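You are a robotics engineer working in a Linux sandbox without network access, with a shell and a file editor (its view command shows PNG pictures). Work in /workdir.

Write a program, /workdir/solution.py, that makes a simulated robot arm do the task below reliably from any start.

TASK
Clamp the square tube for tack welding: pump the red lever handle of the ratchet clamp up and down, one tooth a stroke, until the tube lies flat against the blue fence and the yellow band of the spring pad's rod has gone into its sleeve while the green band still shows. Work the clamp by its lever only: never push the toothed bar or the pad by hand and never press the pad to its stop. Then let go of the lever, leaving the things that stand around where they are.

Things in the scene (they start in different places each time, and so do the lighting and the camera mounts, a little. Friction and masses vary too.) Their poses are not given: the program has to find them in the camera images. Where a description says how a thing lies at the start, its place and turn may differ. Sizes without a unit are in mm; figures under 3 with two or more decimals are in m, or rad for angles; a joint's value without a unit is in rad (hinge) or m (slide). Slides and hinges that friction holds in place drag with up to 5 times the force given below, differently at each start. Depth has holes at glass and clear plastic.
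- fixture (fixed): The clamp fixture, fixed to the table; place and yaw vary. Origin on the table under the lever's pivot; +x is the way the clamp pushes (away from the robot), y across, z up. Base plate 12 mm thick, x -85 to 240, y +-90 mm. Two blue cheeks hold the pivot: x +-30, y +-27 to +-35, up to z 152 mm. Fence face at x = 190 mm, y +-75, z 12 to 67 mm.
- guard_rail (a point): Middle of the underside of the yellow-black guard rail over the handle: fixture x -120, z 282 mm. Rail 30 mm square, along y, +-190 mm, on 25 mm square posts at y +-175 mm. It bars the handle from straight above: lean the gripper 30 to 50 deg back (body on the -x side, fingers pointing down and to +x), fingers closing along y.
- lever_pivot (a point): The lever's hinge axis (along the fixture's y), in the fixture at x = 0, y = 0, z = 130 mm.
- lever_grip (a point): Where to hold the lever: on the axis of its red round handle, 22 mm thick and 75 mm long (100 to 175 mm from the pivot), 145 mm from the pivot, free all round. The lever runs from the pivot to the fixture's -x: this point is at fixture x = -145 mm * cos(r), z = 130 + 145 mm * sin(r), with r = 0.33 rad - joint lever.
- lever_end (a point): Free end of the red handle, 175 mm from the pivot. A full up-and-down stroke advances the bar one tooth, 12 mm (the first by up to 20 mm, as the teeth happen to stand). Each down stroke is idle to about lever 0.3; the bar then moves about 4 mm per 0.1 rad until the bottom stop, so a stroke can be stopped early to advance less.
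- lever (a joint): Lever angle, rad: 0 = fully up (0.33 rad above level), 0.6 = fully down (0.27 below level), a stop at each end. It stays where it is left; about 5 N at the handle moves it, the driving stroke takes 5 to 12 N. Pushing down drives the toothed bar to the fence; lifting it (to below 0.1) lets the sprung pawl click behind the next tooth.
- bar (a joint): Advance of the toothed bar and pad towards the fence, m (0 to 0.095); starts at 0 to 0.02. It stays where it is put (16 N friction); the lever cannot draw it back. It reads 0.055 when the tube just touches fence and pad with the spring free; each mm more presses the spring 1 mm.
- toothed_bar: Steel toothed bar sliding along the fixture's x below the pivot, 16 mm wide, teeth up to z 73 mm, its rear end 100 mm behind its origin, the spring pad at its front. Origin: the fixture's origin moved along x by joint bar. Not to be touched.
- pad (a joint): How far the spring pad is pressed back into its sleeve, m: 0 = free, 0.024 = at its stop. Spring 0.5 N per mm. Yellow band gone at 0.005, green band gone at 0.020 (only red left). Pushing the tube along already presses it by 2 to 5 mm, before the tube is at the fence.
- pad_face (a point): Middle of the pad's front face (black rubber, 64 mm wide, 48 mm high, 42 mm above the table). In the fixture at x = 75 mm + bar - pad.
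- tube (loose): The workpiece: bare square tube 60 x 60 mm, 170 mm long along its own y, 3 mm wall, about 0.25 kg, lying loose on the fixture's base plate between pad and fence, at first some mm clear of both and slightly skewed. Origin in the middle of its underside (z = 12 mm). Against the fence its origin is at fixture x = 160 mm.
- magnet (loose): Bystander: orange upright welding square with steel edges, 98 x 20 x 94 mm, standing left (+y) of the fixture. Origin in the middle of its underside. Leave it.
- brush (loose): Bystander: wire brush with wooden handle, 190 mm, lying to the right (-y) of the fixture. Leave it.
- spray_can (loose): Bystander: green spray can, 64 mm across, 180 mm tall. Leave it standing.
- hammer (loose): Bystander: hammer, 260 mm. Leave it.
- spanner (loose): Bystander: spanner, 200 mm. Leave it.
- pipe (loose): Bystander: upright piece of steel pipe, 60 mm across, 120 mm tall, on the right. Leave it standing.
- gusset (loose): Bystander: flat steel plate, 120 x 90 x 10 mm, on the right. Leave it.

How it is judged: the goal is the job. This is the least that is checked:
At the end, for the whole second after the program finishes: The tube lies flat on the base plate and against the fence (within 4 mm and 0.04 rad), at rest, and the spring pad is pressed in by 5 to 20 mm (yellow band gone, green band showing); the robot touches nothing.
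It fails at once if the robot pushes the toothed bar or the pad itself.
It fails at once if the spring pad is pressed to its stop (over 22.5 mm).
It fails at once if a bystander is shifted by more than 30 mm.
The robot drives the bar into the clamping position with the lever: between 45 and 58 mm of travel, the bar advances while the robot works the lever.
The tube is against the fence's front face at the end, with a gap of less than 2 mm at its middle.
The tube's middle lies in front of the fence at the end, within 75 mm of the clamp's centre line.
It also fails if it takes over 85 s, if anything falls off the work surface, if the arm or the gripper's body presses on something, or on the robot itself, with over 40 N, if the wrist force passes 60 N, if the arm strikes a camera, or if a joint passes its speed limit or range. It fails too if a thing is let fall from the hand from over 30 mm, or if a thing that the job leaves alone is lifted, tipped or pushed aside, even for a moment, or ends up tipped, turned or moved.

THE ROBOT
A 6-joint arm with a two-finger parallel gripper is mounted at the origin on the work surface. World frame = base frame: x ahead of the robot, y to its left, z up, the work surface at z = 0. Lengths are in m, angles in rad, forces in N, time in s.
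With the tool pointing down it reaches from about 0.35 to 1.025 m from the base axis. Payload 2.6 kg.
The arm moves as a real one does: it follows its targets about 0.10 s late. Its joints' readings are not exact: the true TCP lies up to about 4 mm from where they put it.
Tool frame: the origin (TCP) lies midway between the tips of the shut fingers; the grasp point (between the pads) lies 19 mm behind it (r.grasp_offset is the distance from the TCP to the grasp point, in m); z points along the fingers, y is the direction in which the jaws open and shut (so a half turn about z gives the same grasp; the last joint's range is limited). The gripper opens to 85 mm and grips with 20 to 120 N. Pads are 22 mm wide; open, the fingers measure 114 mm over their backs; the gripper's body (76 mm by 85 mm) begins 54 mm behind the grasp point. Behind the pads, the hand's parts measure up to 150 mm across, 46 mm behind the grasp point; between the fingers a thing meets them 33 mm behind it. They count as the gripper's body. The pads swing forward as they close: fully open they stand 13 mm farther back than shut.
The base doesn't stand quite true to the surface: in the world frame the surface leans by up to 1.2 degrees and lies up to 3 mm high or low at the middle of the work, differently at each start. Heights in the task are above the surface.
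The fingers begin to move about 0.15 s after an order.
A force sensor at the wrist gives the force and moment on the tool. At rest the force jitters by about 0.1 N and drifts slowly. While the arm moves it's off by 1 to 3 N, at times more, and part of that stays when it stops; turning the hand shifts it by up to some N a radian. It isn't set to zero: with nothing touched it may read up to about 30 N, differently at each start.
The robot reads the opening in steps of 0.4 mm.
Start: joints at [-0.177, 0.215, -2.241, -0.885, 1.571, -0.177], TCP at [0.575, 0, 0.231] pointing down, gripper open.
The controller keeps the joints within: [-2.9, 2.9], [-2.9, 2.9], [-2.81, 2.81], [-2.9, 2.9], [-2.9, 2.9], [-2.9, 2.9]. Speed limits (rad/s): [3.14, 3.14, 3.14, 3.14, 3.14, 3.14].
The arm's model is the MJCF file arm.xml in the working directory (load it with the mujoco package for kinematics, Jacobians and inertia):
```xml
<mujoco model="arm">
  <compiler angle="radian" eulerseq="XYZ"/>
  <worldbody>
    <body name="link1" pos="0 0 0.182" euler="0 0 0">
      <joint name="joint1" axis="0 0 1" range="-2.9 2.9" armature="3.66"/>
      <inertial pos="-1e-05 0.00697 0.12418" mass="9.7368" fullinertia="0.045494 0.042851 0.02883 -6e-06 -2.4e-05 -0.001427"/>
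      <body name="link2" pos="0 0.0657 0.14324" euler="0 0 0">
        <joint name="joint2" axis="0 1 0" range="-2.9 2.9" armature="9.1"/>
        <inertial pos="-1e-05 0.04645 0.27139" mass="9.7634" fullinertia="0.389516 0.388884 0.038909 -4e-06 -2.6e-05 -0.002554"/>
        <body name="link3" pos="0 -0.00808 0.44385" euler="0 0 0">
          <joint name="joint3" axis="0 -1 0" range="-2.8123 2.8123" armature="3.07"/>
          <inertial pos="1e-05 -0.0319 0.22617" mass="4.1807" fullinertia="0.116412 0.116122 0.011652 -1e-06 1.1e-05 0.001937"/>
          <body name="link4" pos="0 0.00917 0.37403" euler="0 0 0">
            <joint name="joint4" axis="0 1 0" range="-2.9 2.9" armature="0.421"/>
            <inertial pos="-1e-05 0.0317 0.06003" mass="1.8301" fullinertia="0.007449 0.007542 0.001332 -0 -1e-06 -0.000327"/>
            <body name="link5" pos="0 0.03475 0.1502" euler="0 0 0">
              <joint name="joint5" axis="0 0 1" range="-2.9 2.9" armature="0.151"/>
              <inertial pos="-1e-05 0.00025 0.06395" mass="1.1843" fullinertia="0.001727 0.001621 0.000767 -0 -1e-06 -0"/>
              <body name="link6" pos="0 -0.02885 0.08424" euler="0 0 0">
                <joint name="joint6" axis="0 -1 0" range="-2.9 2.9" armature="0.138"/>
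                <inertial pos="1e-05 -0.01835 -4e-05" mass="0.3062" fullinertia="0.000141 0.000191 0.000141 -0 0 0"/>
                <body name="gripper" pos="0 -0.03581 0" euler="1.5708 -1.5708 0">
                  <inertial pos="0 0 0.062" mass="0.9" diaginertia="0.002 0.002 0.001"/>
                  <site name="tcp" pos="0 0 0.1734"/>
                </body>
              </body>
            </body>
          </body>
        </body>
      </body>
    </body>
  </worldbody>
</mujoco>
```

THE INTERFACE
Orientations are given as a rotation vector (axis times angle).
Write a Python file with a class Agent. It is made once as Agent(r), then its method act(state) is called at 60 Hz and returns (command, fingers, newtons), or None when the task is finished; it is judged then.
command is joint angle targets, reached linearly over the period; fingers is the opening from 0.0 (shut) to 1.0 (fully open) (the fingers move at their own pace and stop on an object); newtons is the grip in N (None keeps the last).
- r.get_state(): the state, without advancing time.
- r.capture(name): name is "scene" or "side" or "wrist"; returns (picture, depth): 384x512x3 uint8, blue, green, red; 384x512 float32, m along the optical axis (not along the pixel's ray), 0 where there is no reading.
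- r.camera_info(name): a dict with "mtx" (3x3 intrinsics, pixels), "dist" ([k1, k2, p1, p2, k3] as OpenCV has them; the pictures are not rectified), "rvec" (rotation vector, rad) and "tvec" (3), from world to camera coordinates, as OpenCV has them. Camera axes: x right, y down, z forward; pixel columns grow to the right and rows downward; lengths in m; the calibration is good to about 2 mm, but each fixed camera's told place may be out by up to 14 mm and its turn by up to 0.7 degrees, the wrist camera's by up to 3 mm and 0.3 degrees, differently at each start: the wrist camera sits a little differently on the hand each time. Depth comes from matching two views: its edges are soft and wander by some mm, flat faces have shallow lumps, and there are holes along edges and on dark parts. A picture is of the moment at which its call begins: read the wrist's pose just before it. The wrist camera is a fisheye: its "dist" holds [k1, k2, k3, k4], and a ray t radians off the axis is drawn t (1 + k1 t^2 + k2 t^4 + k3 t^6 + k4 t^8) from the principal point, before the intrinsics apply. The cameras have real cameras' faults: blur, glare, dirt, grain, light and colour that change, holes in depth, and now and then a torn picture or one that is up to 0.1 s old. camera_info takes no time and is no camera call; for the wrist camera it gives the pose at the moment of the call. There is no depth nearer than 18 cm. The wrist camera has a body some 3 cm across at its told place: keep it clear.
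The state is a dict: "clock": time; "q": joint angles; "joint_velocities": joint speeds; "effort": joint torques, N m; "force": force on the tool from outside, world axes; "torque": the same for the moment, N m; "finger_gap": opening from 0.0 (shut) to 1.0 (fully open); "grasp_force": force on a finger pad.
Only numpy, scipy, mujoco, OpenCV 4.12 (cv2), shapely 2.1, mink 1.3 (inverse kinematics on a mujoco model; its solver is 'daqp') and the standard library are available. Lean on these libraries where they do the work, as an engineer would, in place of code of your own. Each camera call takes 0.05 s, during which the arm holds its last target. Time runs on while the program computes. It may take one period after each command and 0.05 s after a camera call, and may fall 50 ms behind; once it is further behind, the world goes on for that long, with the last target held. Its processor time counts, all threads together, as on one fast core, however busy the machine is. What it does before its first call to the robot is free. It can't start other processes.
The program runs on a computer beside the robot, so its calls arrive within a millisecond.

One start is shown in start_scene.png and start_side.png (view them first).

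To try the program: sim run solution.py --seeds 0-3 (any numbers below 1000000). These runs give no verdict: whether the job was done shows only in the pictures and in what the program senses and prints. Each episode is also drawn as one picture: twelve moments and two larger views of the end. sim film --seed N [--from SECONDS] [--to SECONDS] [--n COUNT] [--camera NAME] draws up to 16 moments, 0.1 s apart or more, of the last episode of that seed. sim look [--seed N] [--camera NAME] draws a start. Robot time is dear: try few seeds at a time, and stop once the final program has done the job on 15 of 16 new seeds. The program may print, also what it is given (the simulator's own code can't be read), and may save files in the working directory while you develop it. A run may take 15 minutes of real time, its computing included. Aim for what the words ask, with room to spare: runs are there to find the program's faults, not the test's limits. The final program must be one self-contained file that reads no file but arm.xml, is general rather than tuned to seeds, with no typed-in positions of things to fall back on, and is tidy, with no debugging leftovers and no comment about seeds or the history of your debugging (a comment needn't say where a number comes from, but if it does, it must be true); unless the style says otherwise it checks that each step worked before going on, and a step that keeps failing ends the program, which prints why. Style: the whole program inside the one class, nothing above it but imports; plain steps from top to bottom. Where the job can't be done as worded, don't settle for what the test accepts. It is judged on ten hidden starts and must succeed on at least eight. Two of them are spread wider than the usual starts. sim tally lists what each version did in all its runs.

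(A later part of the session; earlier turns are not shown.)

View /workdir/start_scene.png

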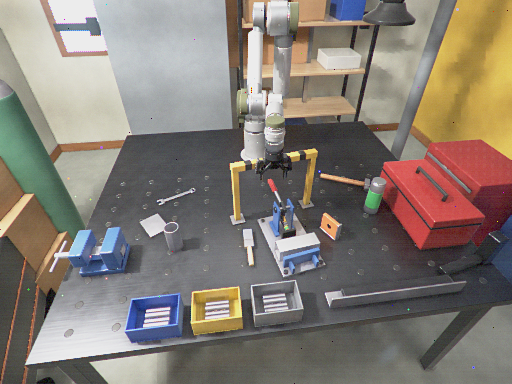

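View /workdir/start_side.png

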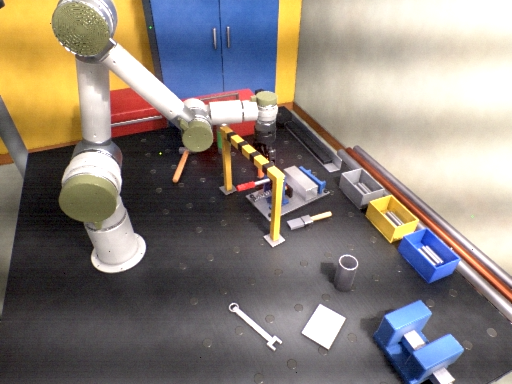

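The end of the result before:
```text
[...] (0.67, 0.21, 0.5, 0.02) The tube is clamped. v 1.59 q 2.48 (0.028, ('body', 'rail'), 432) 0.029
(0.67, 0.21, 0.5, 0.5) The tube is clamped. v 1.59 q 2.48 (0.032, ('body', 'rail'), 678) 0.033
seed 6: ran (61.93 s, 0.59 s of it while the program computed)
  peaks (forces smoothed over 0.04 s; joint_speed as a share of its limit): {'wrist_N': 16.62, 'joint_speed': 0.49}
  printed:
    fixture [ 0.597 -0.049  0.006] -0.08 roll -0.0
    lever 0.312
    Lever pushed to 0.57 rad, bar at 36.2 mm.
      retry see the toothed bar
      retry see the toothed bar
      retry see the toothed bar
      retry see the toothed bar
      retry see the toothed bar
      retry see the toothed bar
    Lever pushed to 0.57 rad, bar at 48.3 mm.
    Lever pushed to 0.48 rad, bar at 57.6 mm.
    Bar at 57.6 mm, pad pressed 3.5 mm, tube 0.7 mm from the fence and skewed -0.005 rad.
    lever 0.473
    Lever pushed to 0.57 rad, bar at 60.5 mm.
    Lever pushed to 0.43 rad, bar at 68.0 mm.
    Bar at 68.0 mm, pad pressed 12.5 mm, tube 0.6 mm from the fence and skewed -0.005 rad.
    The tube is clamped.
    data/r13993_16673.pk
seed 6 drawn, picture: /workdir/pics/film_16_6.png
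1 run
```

```bash
cd /workdir; sed -n 1,215p solution.py; awk 'length>110' solution.py
```

View /workdir/pics/film_16_6.png

```text
import cv2
import mink
import mujoco
import numpy as np
from scipy.optimize import least_squares
from scipy.spatial.transform import Rotation, Slerp
from scipy.stats import median_abs_deviation


class Agent:
    """Pumps the ratchet clamp's lever until the tube is clamped against the fence.

    The wrist is flipped for the pumping: with the wrist as it starts, a gripper that leans back
    would put joint 4 out of range. Flipped, the wrist camera hangs below the hand, clear of the
    guard rail, and sees the toothed bar's rear end after every stroke.

    Poses are 4x4 matrices, units are m, rad, N and s. A hand pose is that of the grasp point.
    Steps are generators that yield one command per control period.
    """

    DT = 1 / 60

    # The clamp, in the fixture's frame.
    PIVOT_HEIGHT = 0.130
    LEVER_RISE = 0.33            # above level, at lever angle 0
    HANDLE_RADIUS = 0.011
    FENCE_THICKNESS = 0.015      # as measured in wrist pictures
    TUBE_WIDTH = 0.060
    BAR_PER_RAD = 0.040
    TOOTH = 0.012
    BAR_AT_FENCE = 0.055         # the tube touches fence and pad, spring free
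    GREEN_GONE = 0.020           # pad travel at which the green band is gone

    # How it is worked.
    HOLD_RADIUS = 0.150
    LEAN = np.radians(36)        # with the lever fully up; the hand then turns with the lever
    TOP, BOTTOM = 0.03, 0.575    # ends of a stroke, just short of the lever's stops
    PAD_GOAL = 0.0125            # middle of the green band
    GRIP = 80.0
    FORCE_LIMIT = 52.0

    def __init__(self, r):
        self.r = r
        self.arm = mink.Configuration(mujoco.MjModel.from_xml_path("arm.xml"))
        self.reach = mink.FrameTask("tcp", "site", position_cost=1.0, orientation_cost=0.3)
        self.limits = [mink.ConfigurationLimit(self.arm.model)]
        self.grasp_to_tcp = self.pose([0, 0, r.grasp_offset])

        lens = r.camera_info("wrist")
        pixels = np.dstack(np.meshgrid(np.arange(512.0), np.arange(384.0))).reshape(-1, 1, 2)
        rays = cv2.fisheye.undistortPoints(pixels, lens["mtx"], lens["dist"]).reshape(-1, 2)
        self.rays = np.c_[rays, np.ones(len(rays))]

        self.state = r.get_state()
        self.q = np.array(self.state["q"])
        self.fingers = 1.0
        self.job = self.run()

    def act(self, state):
        self.state = state
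        return next(self.job, None)

    # ------------------------------------------------------------------ the job

    def run(self):
        try:
            yield from self.clamp_tube()
        except RuntimeError as why:
            print("Stopped:", why)
            yield from self.open_fingers()

    def clamp_tube(self):
        # Rise clear of the guard rail and find the fixture from above.
        lifted = self.hand_pose()[:3, 3] + [0, 0, 0.17]
        yield from self.move(self.pose(lifted, self.leaning(0.12)), 1.0)
        fixture = yield from self.observe(self.find_fixture, "find the fixture")
        self.roll = self.roll_towards_arm(fixture)
        over_clamp = fixture @ self.pose([0, 0, 0.42], self.leaning(0.0))
        over_pad = fixture @ self.pose([0.075, 0, 0.23], self.leaning(0.17))
        turn = self.handle_pose(0.0)[:3, :3]
        behind_rail = fixture @ self.pose([-0.195, 0, 0.375], turn)
        before_handle = fixture @ self.pose([-0.19, 0, 0.25], turn)
        yield from self.move(over_clamp, 1.0)

        bar_goal = self.BAR_AT_FENCE + self.PAD_GOAL
        for attempt in range(2):
            # Flip the wrist, come down behind the rail and measure the lever from close by.
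            upright = self.q
            yield from self.flip_wrist(self.solve(behind_rail, [upright[0], 0, -2.1, 1.9, -1.57, 0]))
            yield from self.move(before_handle, 1.0)

            # Take the handle, pump, let go.
            yield from self.take_handle(fixture, before_handle)
            bar = yield from self.pump(bar_goal, pawl_engaged=attempt > 0)
            yield from self.open_fingers()
            if self.state["finger_gap"] < 0.9:
                raise RuntimeError("the fingers did not open")

            # Go back the same way and look at the bands and the tube from above.
            yield from self.move(before_handle, 1.3)
            yield from self.move(behind_rail, 0.9)
            yield from self.flip_wrist(upright)
            yield from self.move(over_pad, 1.3)
            pressed, gap, skew = yield from self.inspect(fixture)
            yield from self.move(over_clamp, 1.1)
            print(f"Bar at {bar * 1e3:.1f} mm, pad pressed {pressed * 1e3:.1f} mm, "
                  f"tube {gap * 1e3:.1f} mm from the fence and skewed {skew:.3f} rad.")
            if pressed > 0.0075:
                break
            bar_goal = bar + self.PAD_GOAL - pressed
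        else:
            raise RuntimeError("the yellow band is still not well inside the sleeve")
        if abs(gap) > 0.004 or abs(skew) > 0.04:
            raise RuntimeError("the pad is pressed, but the tube does not seem flat against the fence")
        print("The tube is clamped.")

    def take_handle(self, rough_fixture, before_handle):
        """Measure fixture and lever, reach in and shut the fingers on the handle."""
        for _ in range(2):
            self.fixture, self.lever = yield from self.observe(
                lambda view: self.measure_lever(view, rough_fixture), "locate the lever")
            yield from self.move(self.fixture @ self.handle_pose(self.lever), 1.5)
            yield from self.wait(0.3)
            self.force_zero = np.array(self.state["force"])
            self.give = np.zeros(3)

            # Shut gradually, so that the hand has time to centre itself on the handle.
            for opening in np.r_[np.linspace(0.45, 0.22, 60), np.zeros(30)]:
                self.fingers = opening
                yield self.follow_lever(self.lever)
            if self.holding():
                return
            yield from self.open_fingers()
            yield from self.move(before_handle, 1.3)
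        raise RuntimeError("could not grip the handle")

    def pump(self, goal, pawl_engaged):
        """Stroke the lever until the bar is at the goal; returns where the bar is."""
        pushed_to = self.lever if pawl_engaged else self.BOTTOM
        top, misses = self.TOP, 0
        bar = yield from self.read_bar()
        while bar < goal - 0.0015:
            if self.state["clock"] > 65:
                raise RuntimeError("out of time")

            # Take the next tooth if this one is used up, and push no further than the goal needs.
            bites_at = pushed_to
            if pushed_to > self.BOTTOM - 0.02:
                yield from self.turn_lever(top)
                bites_at -= self.TOOTH / self.BAR_PER_RAD
            pushed_to = min(bites_at + (goal - bar) / self.BAR_PER_RAD, self.BOTTOM)
            yield from self.turn_lever(pushed_to)

            before, bar = bar, (yield from self.read_bar())
            print(f"Lever pushed to {pushed_to:.2f} rad, bar at {bar * 1e3:.1f} mm.")
            if bar - before < 0.0007:
                misses += 1
                top -= 0.01
                if misses == 4:
                    raise RuntimeError("the strokes do not advance the bar")
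        return bar

    def inspect(self, fixture):
        """Pad travel, the tube's gap and its skew: the median of three looks."""
        looks = []
        for _ in range(3):
            pressed = yield from self.observe(lambda view: self.measure_pad(view, fixture), "see the green band")
            tube = yield from self.observe(lambda view: self.measure_tube(view, fixture), "see the tube")
            looks.append([pressed, *tube])
        return np.median(looks, axis=0)

    def read_bar(self):
        """Where the bar is. If it does not show, lift the lever, less than a tooth, for another view."""
        for _ in range(2):
            try:
                return (yield from self.observe(self.measure_bar, "see the toothed bar"))
            except RuntimeError:
                yield from self.turn_lever(max(self.lever - 0.14, self.TOP))
        return (yield from self.observe(self.measure_bar, "see the toothed bar"))

    def turn_lever(self, end):
        """Carry the handle along its arc to a lever angle."""
        start = self.lever
        for share in self.ramp(0.5 + 2.6 * abs(end - start)):
            yield self.follow_lever(start + share * (end - start))
            if not self.holding():
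                raise RuntimeError("the handle slipped from the fingers")
            if np.linalg.norm(self.force()) > self.FORCE_LIMIT:
                raise RuntimeError("the lever is too hard to move")

    def follow_lever(self, lever):
        """One command on the handle's arc, giving way to force along the lever and across it."""
        self.lever = lever
        axes = self.fixture[:3, :3] @ self.lever_axes(lever)
        push = self.force() @ axes * [1, 1, 0]
        self.give += 2.5e-4 * (push - np.clip(push, -2.0, 2.0)) * self.DT
        if np.linalg.norm(self.give) > 0.015:
            raise RuntimeError("the handle does not follow the expected arc")
        target = self.fixture @ self.handle_pose(lever)
        target[:3, 3] += axes @ self.give
        return self.command(self.solve(target, self.q))

    def holding(self):
        return abs(self.state["finger_gap"] * 0.085 - 2 * self.HANDLE_RADIUS) < 0.006

    def force(self):
        return self.state["force"] - self.force_zero

    # ------------------------------------------------------------------ geometry

    @staticmethod
    def pose(position, rotation=np.eye(3)):
        matrix = np.eye(4)
        matrix[:3, :3], matrix[:3, 3] = rotation, position
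        return matrix
            pressed = yield from self.observe(lambda view: self.measure_pad(view, fixture), "see the green band")
        handle = self.within(self.local(fixture, view["points"]), (-0.17, -0.1), (-0.005, 0.005), (0.08, 0.21))
```

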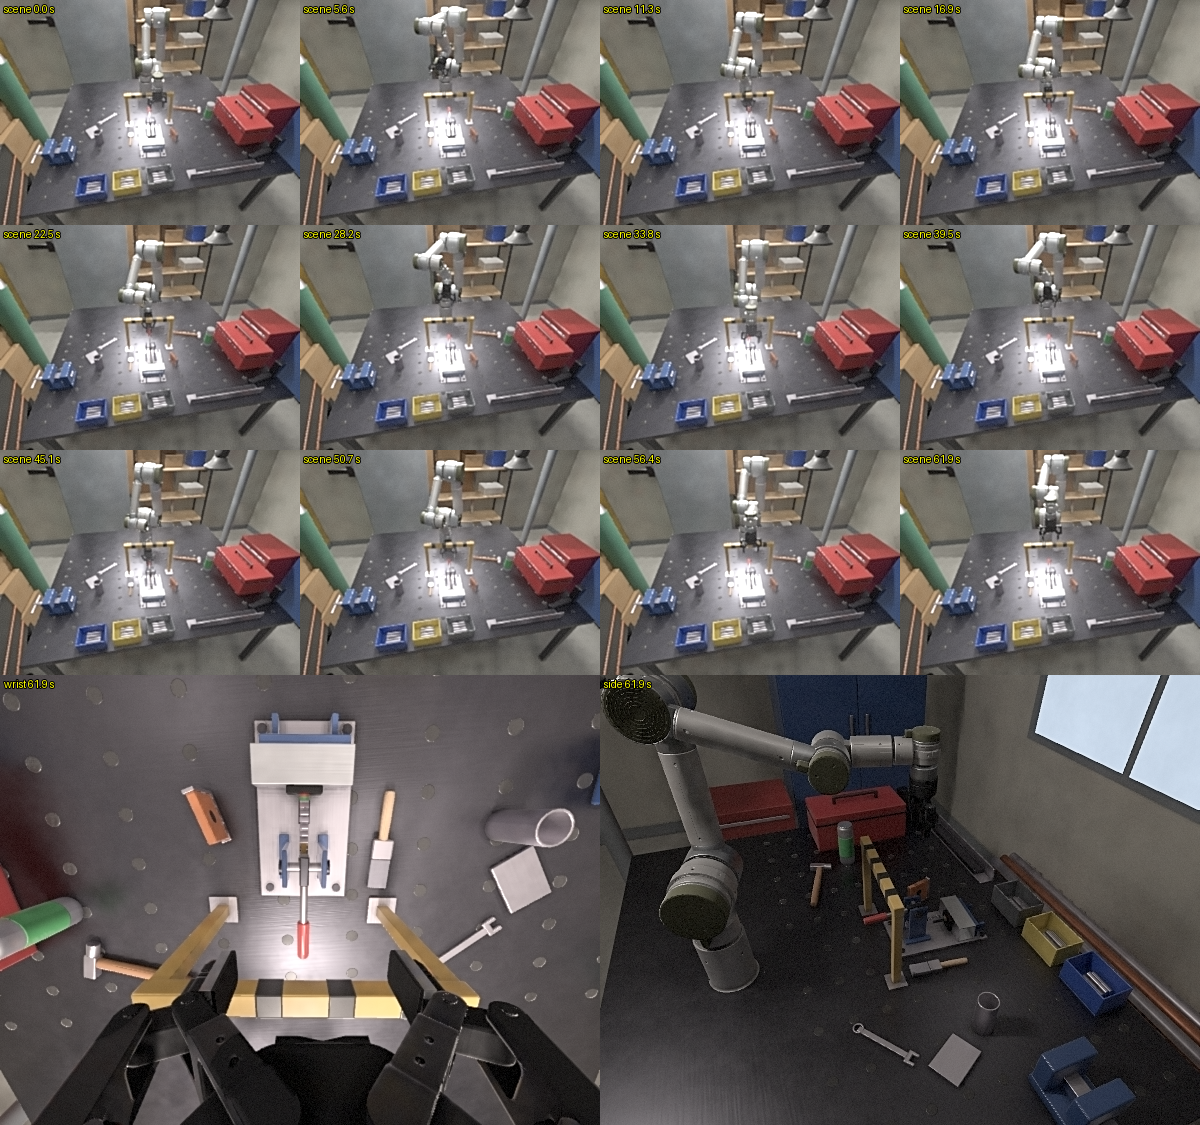

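```bash
cd /workdir; python - <<'E'
s=open('solution.py').read()
s=s.replace('''self.observe(lambda view: self.measure_pad(view, fixture), "see the green band")''','''self.observe(
                lambda view: self.measure_pad(view, fixture), "see the green band")''')
s=s.replace('''        handle = self.within(self.local(fixture, view["points"]), (-0.17, -0.1), (-0.005, 0.005), (0.08, 0.21))
''','''        points = self.local(fixture, view["points"])
        handle = self.within(points, (-0.17, -0.1), (-0.005, 0.005), (0.08, 0.21))
''')
open('solution.py','w').write(s)
E
sim run solution.py --seeds 100-107
```

```text
seed 100: ran (48.48 s, 0.47 s of it while the program computed)
  peaks (forces smoothed over 0.04 s; joint_speed as a share of its limit): {'wrist_N': 18.15, 'joint_speed': 0.5}
  printed:
    Lever pushed to 0.57 rad, bar at 12.5 mm.
    Lever pushed to 0.57 rad, bar at 24.2 mm.
    Lever pushed to 0.57 rad, bar at 36.1 mm.
    Lever pushed to 0.57 rad, bar at 48.2 mm.
    Lever pushed to 0.57 rad, bar at 60.1 mm.
    Lever pushed to 0.46 rad, bar at 68.6 mm.
    Bar at 68.6 mm, pad pressed 13.5 mm, tube -0.2 mm from the fence and skewed 0.010 rad.
    The tube is clamped.
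seed 101: ran (43.66 s, 0.26 s of it while the program computed)
  peaks (forces smoothed over 0.04 s; joint_speed as a share of its limit): {'wrist_N': 21.36, 'joint_speed': 0.53}
  printed:
    Lever pushed to 0.57 rad, bar at 24.5 mm.
    Lever pushed to 0.57 rad, bar at 36.4 mm.
    Lever pushed to 0.57 rad, bar at 48.0 mm.
    Lever pushed to 0.57 rad, bar at 60.1 mm.
    Lever pushed to 0.46 rad, bar at 68.5 mm.
    Bar at 68.5 mm, pad pressed 14.5 mm, tube 0.4 mm from the fence and skewed 0.016 rad.
    The tube is clamped.
seed 102: ran (43.35 s, 0.25 s of it while the program computed)
  peaks (forces smoothed over 0.04 s; joint_speed as a share of its limit): {'wrist_N': 16.65, 'joint_speed': 0.47}
  printed:
    Lever pushed to 0.57 rad, bar at 24.4 mm.
    Lever pushed to 0.57 rad, bar at 36.4 mm.
    Lever pushed to 0.57 rad, bar at 48.7 mm.
    Lever pushed to 0.57 rad, bar at 60.5 mm.
    Lever pushed to 0.45 rad, bar at 68.7 mm.
    Bar at 68.7 mm, pad pressed 13.5 mm, tube 2.0 mm from the fence and skewed -0.005 rad.
    The tube is clamped.
seed 103: ran (47.82 s, 0.47 s of it while the program computed)
  peaks (forces smoothed over 0.04 s; joint_speed as a share of its limit): {'wrist_N': 29.27, 'joint_speed': 0.54}
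  printed:
    Lever pushed to 0.57 rad, bar at 12.3 mm.
    Lever pushed to 0.57 rad, bar at 24.2 mm.
    Lever pushed to 0.57 rad, bar at 36.0 mm.
    Lever pushed to 0.57 rad, bar at 48.3 mm.
    Lever pushed to 0.57 rad, bar at 59.7 mm.
    Lever pushed to 0.47 rad, bar at 68.6 mm.
    Bar at 68.6 mm, pad pressed 13.5 mm, tube 0.5 mm from the fence and skewed -0.006 rad.
    The tube is clamped.
seed 104: ran (43.88 s, 0.49 s of it while the program computed)
  peaks (forces smoothed over 0.04 s; joint_speed as a share of its limit): {'wrist_N': 15.45, 'joint_speed': 0.46}
  printed:
    Lever pushed to 0.57 rad, bar at 24.2 mm.
    Lever pushed to 0.57 rad, bar at 36.4 mm.
    Lever pushed to 0.57 rad, bar at 48.5 mm.
    Lever pushed to 0.57 rad, bar at 60.1 mm.
    Lever pushed to 0.46 rad, bar at 68.9 mm.
    Bar at 68.9 mm, pad pressed 14.0 mm, tube 1.7 mm from the fence and skewed 0.008 rad.
    The tube is clamped.
seed 105: ran (44.13 s, 0.49 s of it while the program computed)
  peaks (forces smoothed over 0.04 s; joint_speed as a share of its limit): {'wrist_N': 18.43, 'joint_speed': 0.48}
  printed:
    Lever pushed to 0.57 rad, bar at 24.4 mm.
    Lever pushed to 0.57 rad, bar at 36.3 mm.
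    Lever pushed to 0.57 rad, bar at 48.4 mm.
    Lever pushed to 0.57 rad, bar at 60.0 mm.
    Lever pushed to 0.46 rad, bar at 68.6 mm.
    Bar at 68.6 mm, pad pressed 14.0 mm, tube 0.5 mm from the fence and skewed 0.002 rad.
    The tube is clamped.
seed 106: ran (44.46 s, 0.47 s of it while the program computed)
  peaks (forces smoothed over 0.04 s; joint_speed as a share of its limit): {'wrist_N': 18.12, 'joint_speed': 0.51}
  printed:
    Lever pushed to 0.57 rad, bar at 24.2 mm.
    Lever pushed to 0.57 rad, bar at 36.1 mm.
    Lever pushed to 0.57 rad, bar at 48.1 mm.
    Lever pushed to 0.57 rad, bar at 60.4 mm.
    Lever pushed to 0.45 rad, bar at 68.8 mm.
    Bar at 68.8 mm, pad pressed 14.0 mm, tube 0.8 mm from the fence and skewed -0.007 rad.
    The tube is clamped.
seed 107: ran (39.82 s, 0.47 s of it while the program computed)
  peaks (forces smoothed over 0.04 s; joint_speed as a share of its limit): {'wrist_N': 18.84, 'joint_speed': 0.51}
  printed:
    Lever pushed to 0.57 rad, bar at 36.4 mm.
    Lever pushed to 0.57 rad, bar at 48.6 mm.
    Lever pushed to 0.57 rad, bar at 60.0 mm.
    Lever pushed to 0.46 rad, bar at 69.4 mm.
    Bar at 69.4 mm, pad pressed 14.0 mm, tube 0.4 mm from the fence and skewed 0.002 rad.
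    The tube is clamped.
seed 100 drawn, picture: /workdir/pics/film_24_100.png
seed 101 drawn, picture: /workdir/pics/film_24_101.png
seed 102 drawn, picture: /workdir/pics/film_24_102.png
seed 103 drawn, picture: /workdir/pics/film_24_103.png
seed 104 drawn, picture: /workdir/pics/film_24_104.png
seed 105 drawn, picture: /workdir/pics/film_24_105.png
seed 106 drawn, picture: /workdir/pics/film_24_106.png
seed 107 drawn, picture: /workdir/pics/film_24_107.png
8 run
```

```bash
cd /workdir; sim run solution.py --seeds 108-115 | grep -v -e "Lever pushed" -e drawn -e printed:; sim tally
python - <<'E'
import cv2,glob,numpy as np
fs=sorted(glob.glob('pics/film_*_1[01][0-9].png'),key=lambda f:f[-7:]);A=[];B=[]
for f in fs:
    im=cv2.imread(f);c=cv2.resize(im[700:860,220:380],None,fx=2.4,fy=2.4,interpolation=cv2.INTER_CUBIC);cv2.putText(c,f[-7:-4],(5,20),0,.7,(0,255,255),2);A.append(c)
    B.append(cv2.resize(np.hstack([im[60:200,60:260],im[510:650,960:1160]]),None,fx=1.2,fy=1.2))
for n,L in(('a',A),('b',B)):cv2.imwrite(n+'.png',np.vstack([np.hstack(L[i:i+4]) for i in range(0,16,4)]))
E
```

View /workdir/a.png

View /workdir/b.png

```text
seed 108: ran (43.93 s, 0.69 s of it while the program computed)
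  peaks (forces smoothed over 0.04 s; joint_speed as a share of its limit): {'wrist_N': 17.15, 'joint_speed': 0.49}
    Bar at 68.9 mm, pad pressed 15.5 mm, tube 1.0 mm from the fence and skewed 0.002 rad.
    The tube is clamped.
seed 109: ran (44.88 s, 0.28 s of it while the program computed)
  peaks (forces smoothed over 0.04 s; joint_speed as a share of its limit): {'wrist_N': 20.39, 'joint_speed': 0.47}
    Bar at 68.7 mm, pad pressed 14.0 mm, tube 2.3 mm from the fence and skewed 0.013 rad.
    The tube is clamped.
seed 110: ran (48.04 s, 0.47 s of it while the program computed)
  peaks (forces smoothed over 0.04 s; joint_speed as a share of its limit): {'wrist_N': 17.45, 'joint_speed': 0.47}
    Bar at 68.9 mm, pad pressed 14.0 mm, tube 0.6 mm from the fence and skewed 0.002 rad.
    The tube is clamped.
seed 111: ran (47.72 s, 0.47 s of it while the program computed)
  peaks (forces smoothed over 0.04 s; joint_speed as a share of its limit): {'wrist_N': 15.59, 'joint_speed': 0.5}
    Bar at 68.6 mm, pad pressed 15.0 mm, tube 0.4 mm from the fence and skewed -0.005 rad.
    The tube is clamped.
seed 112: ran (47.88 s, 0.52 s of it while the program computed)
  peaks (forces smoothed over 0.04 s; joint_speed as a share of its limit): {'wrist_N': 16.54, 'joint_speed': 0.47}
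    Bar at 68.3 mm, pad pressed 13.0 mm, tube -0.4 mm from the fence and skewed 0.015 rad.
    The tube is clamped.
seed 113: ran (44.62 s, 0.52 s of it while the program computed)
  peaks (forces smoothed over 0.04 s; joint_speed as a share of its limit): {'wrist_N': 20.19, 'joint_speed': 0.5}
    Bar at 68.7 mm, pad pressed 14.5 mm, tube 0.7 mm from the fence and skewed 0.008 rad.
    The tube is clamped.
seed 114: ran (48.18 s, 0.55 s of it while the program computed)
  peaks (forces smoothed over 0.04 s; joint_speed as a share of its limit): {'wrist_N': 18.73, 'joint_speed': 0.5}
    Bar at 69.3 mm, pad pressed 14.0 mm, tube 1.0 mm from the fence and skewed 0.012 rad.
    The tube is clamped.
seed 115: ran (47.55 s, 0.5 s of it while the program computed)
  peaks (forces smoothed over 0.04 s; joint_speed as a share of its limit): {'wrist_N': 20.94, 'joint_speed': 0.52}
    Bar at 69.0 mm, pad pressed 15.0 mm, tube 1.0 mm from the fence and skewed -0.007 rad.
    The tube is clamped.
8 run
version 1, probe.py: 6 runs, on seeds 0-5; peak wrist force 4 N, highest fall 0 mm, largest shift of a thing to be left alone 0 mm
version 2, probe2.py: 3 runs, on seeds 0-2; peak wrist force 2 N, highest fall 0 mm, largest shift of a thing to be left alone 0 mm
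version 3, dev.py: 6 runs, on seeds 0-5; peak wrist force 24 N, highest fall 0 mm, largest shift of a thing to be left alone 0 mm
version 4, fault.py: 1 runs, on seeds 6; peak wrist force 17 N, highest fall 0 mm, largest shift of a thing to be left alone 0 mm
version 5, solution.py as it stands: 16 runs, on seeds 100-115; peak wrist force 29 N, highest fall 0 mm, largest shift of a thing to be left alone 0 mm
```

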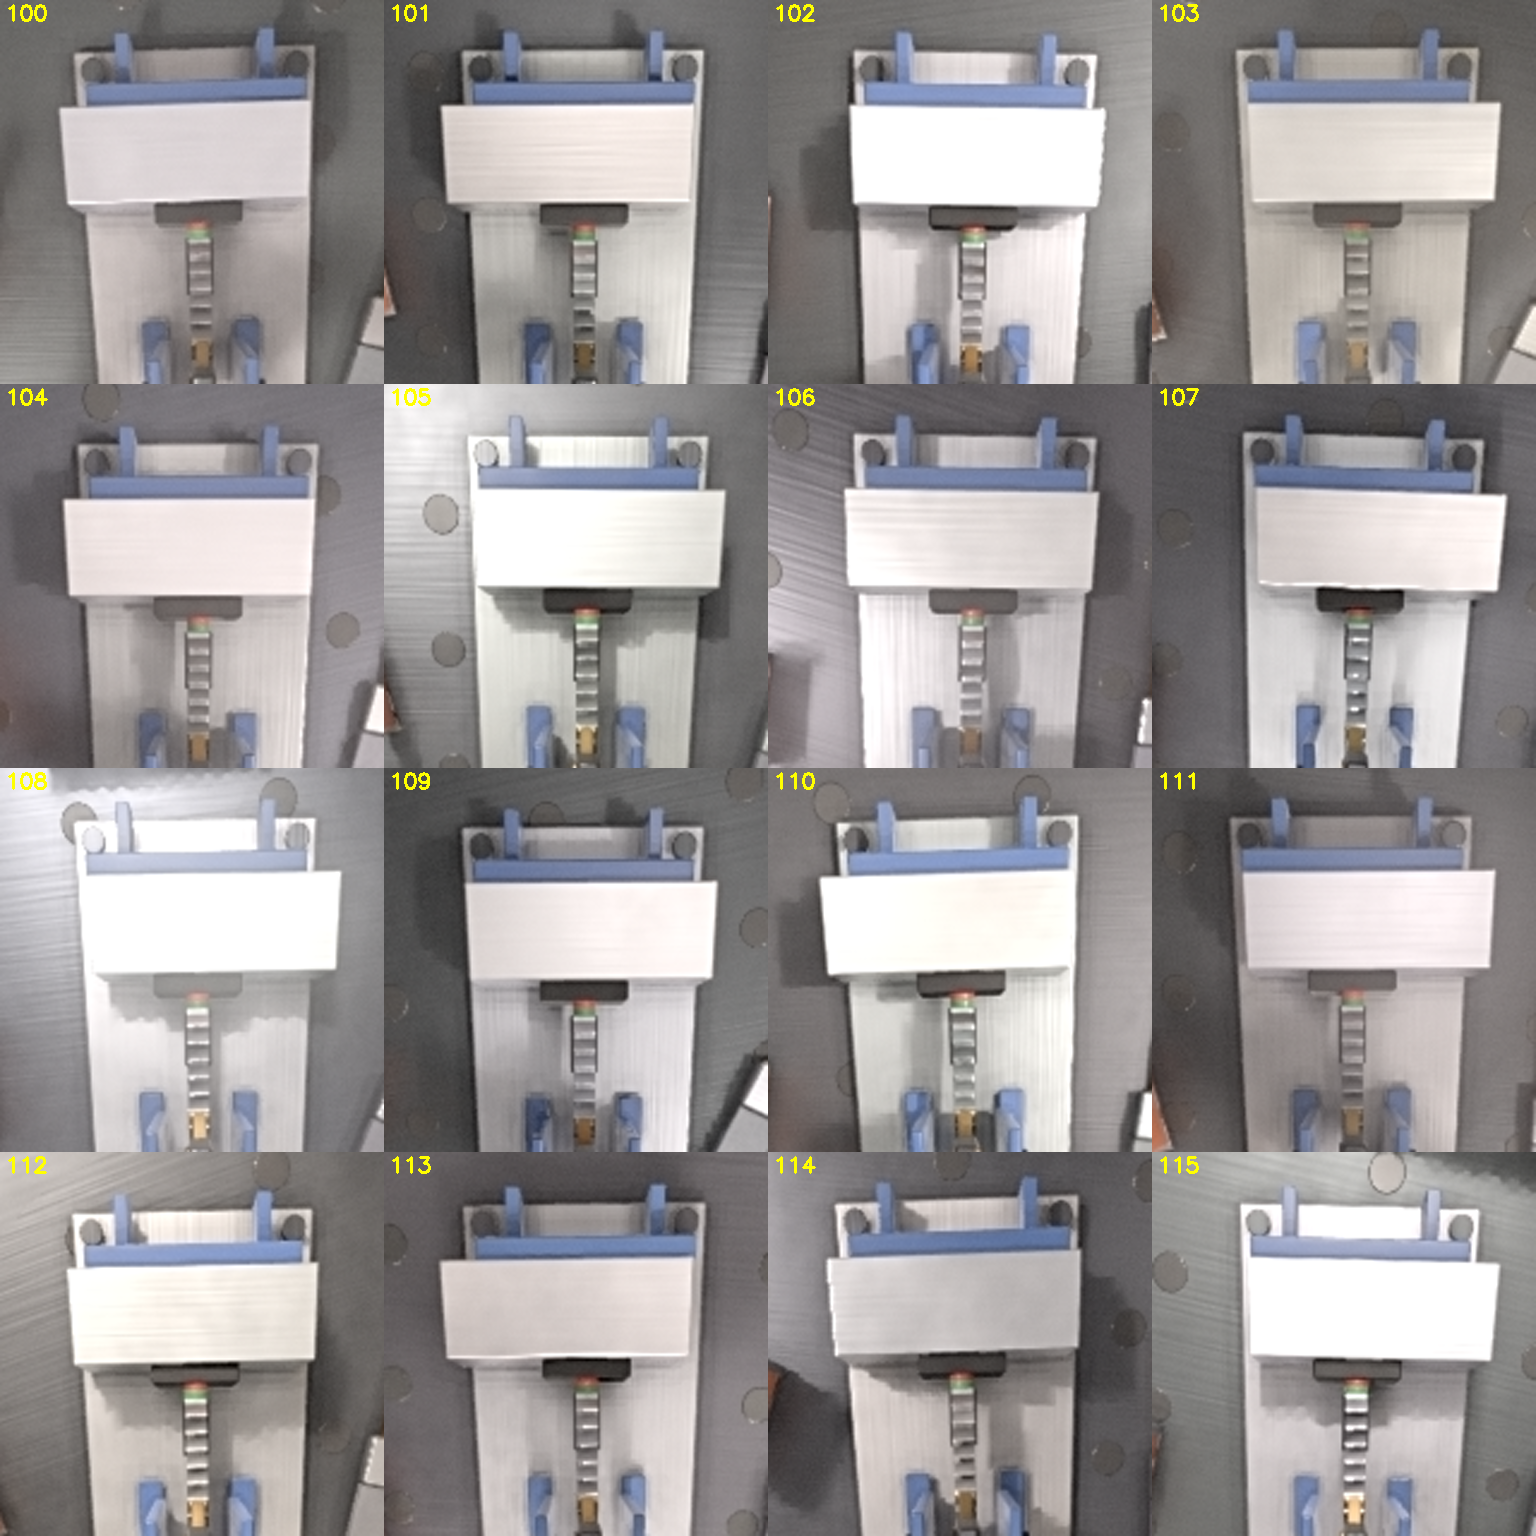

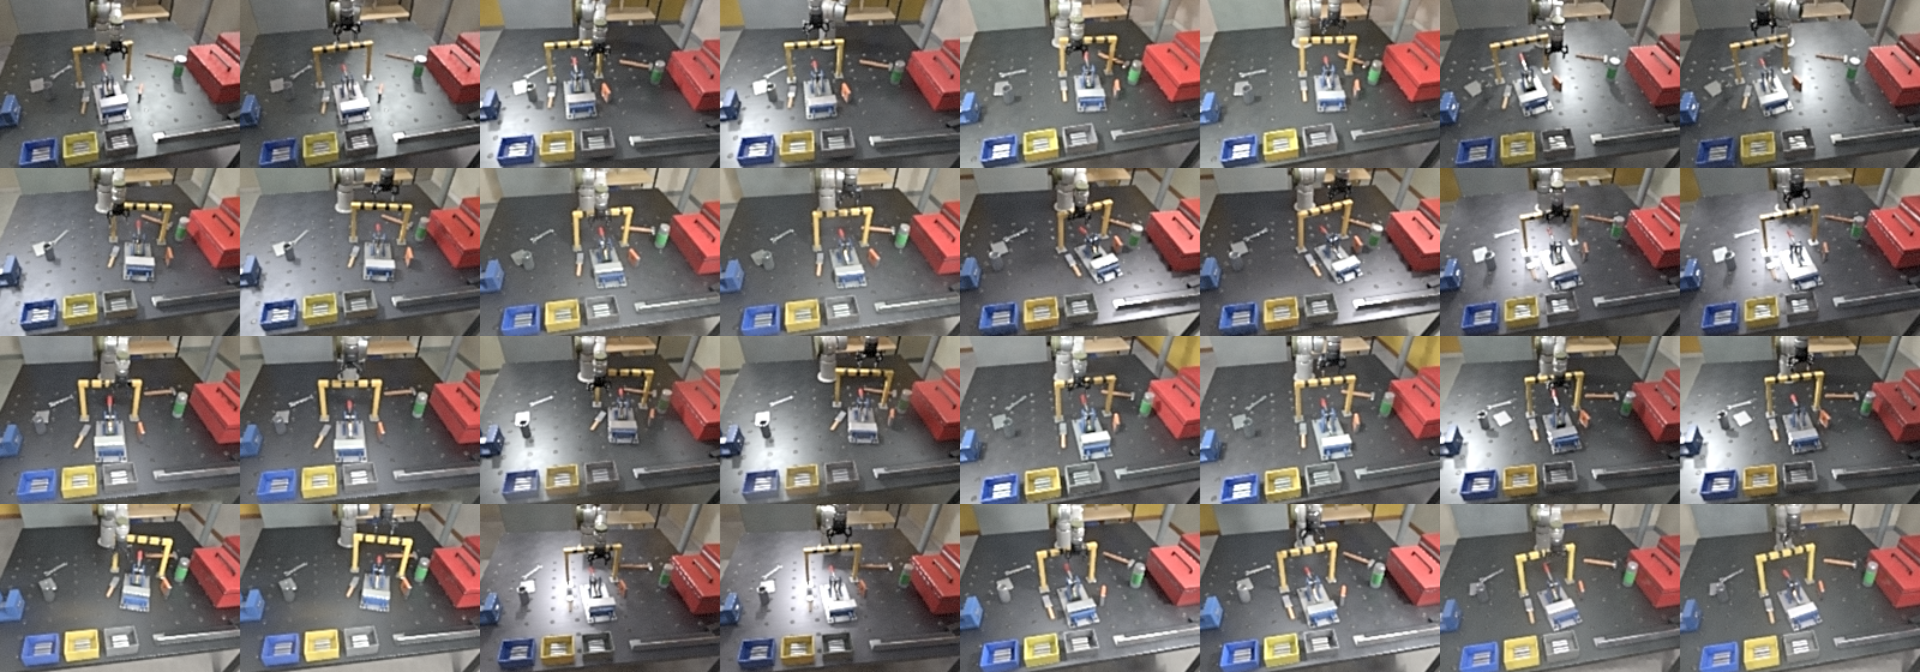

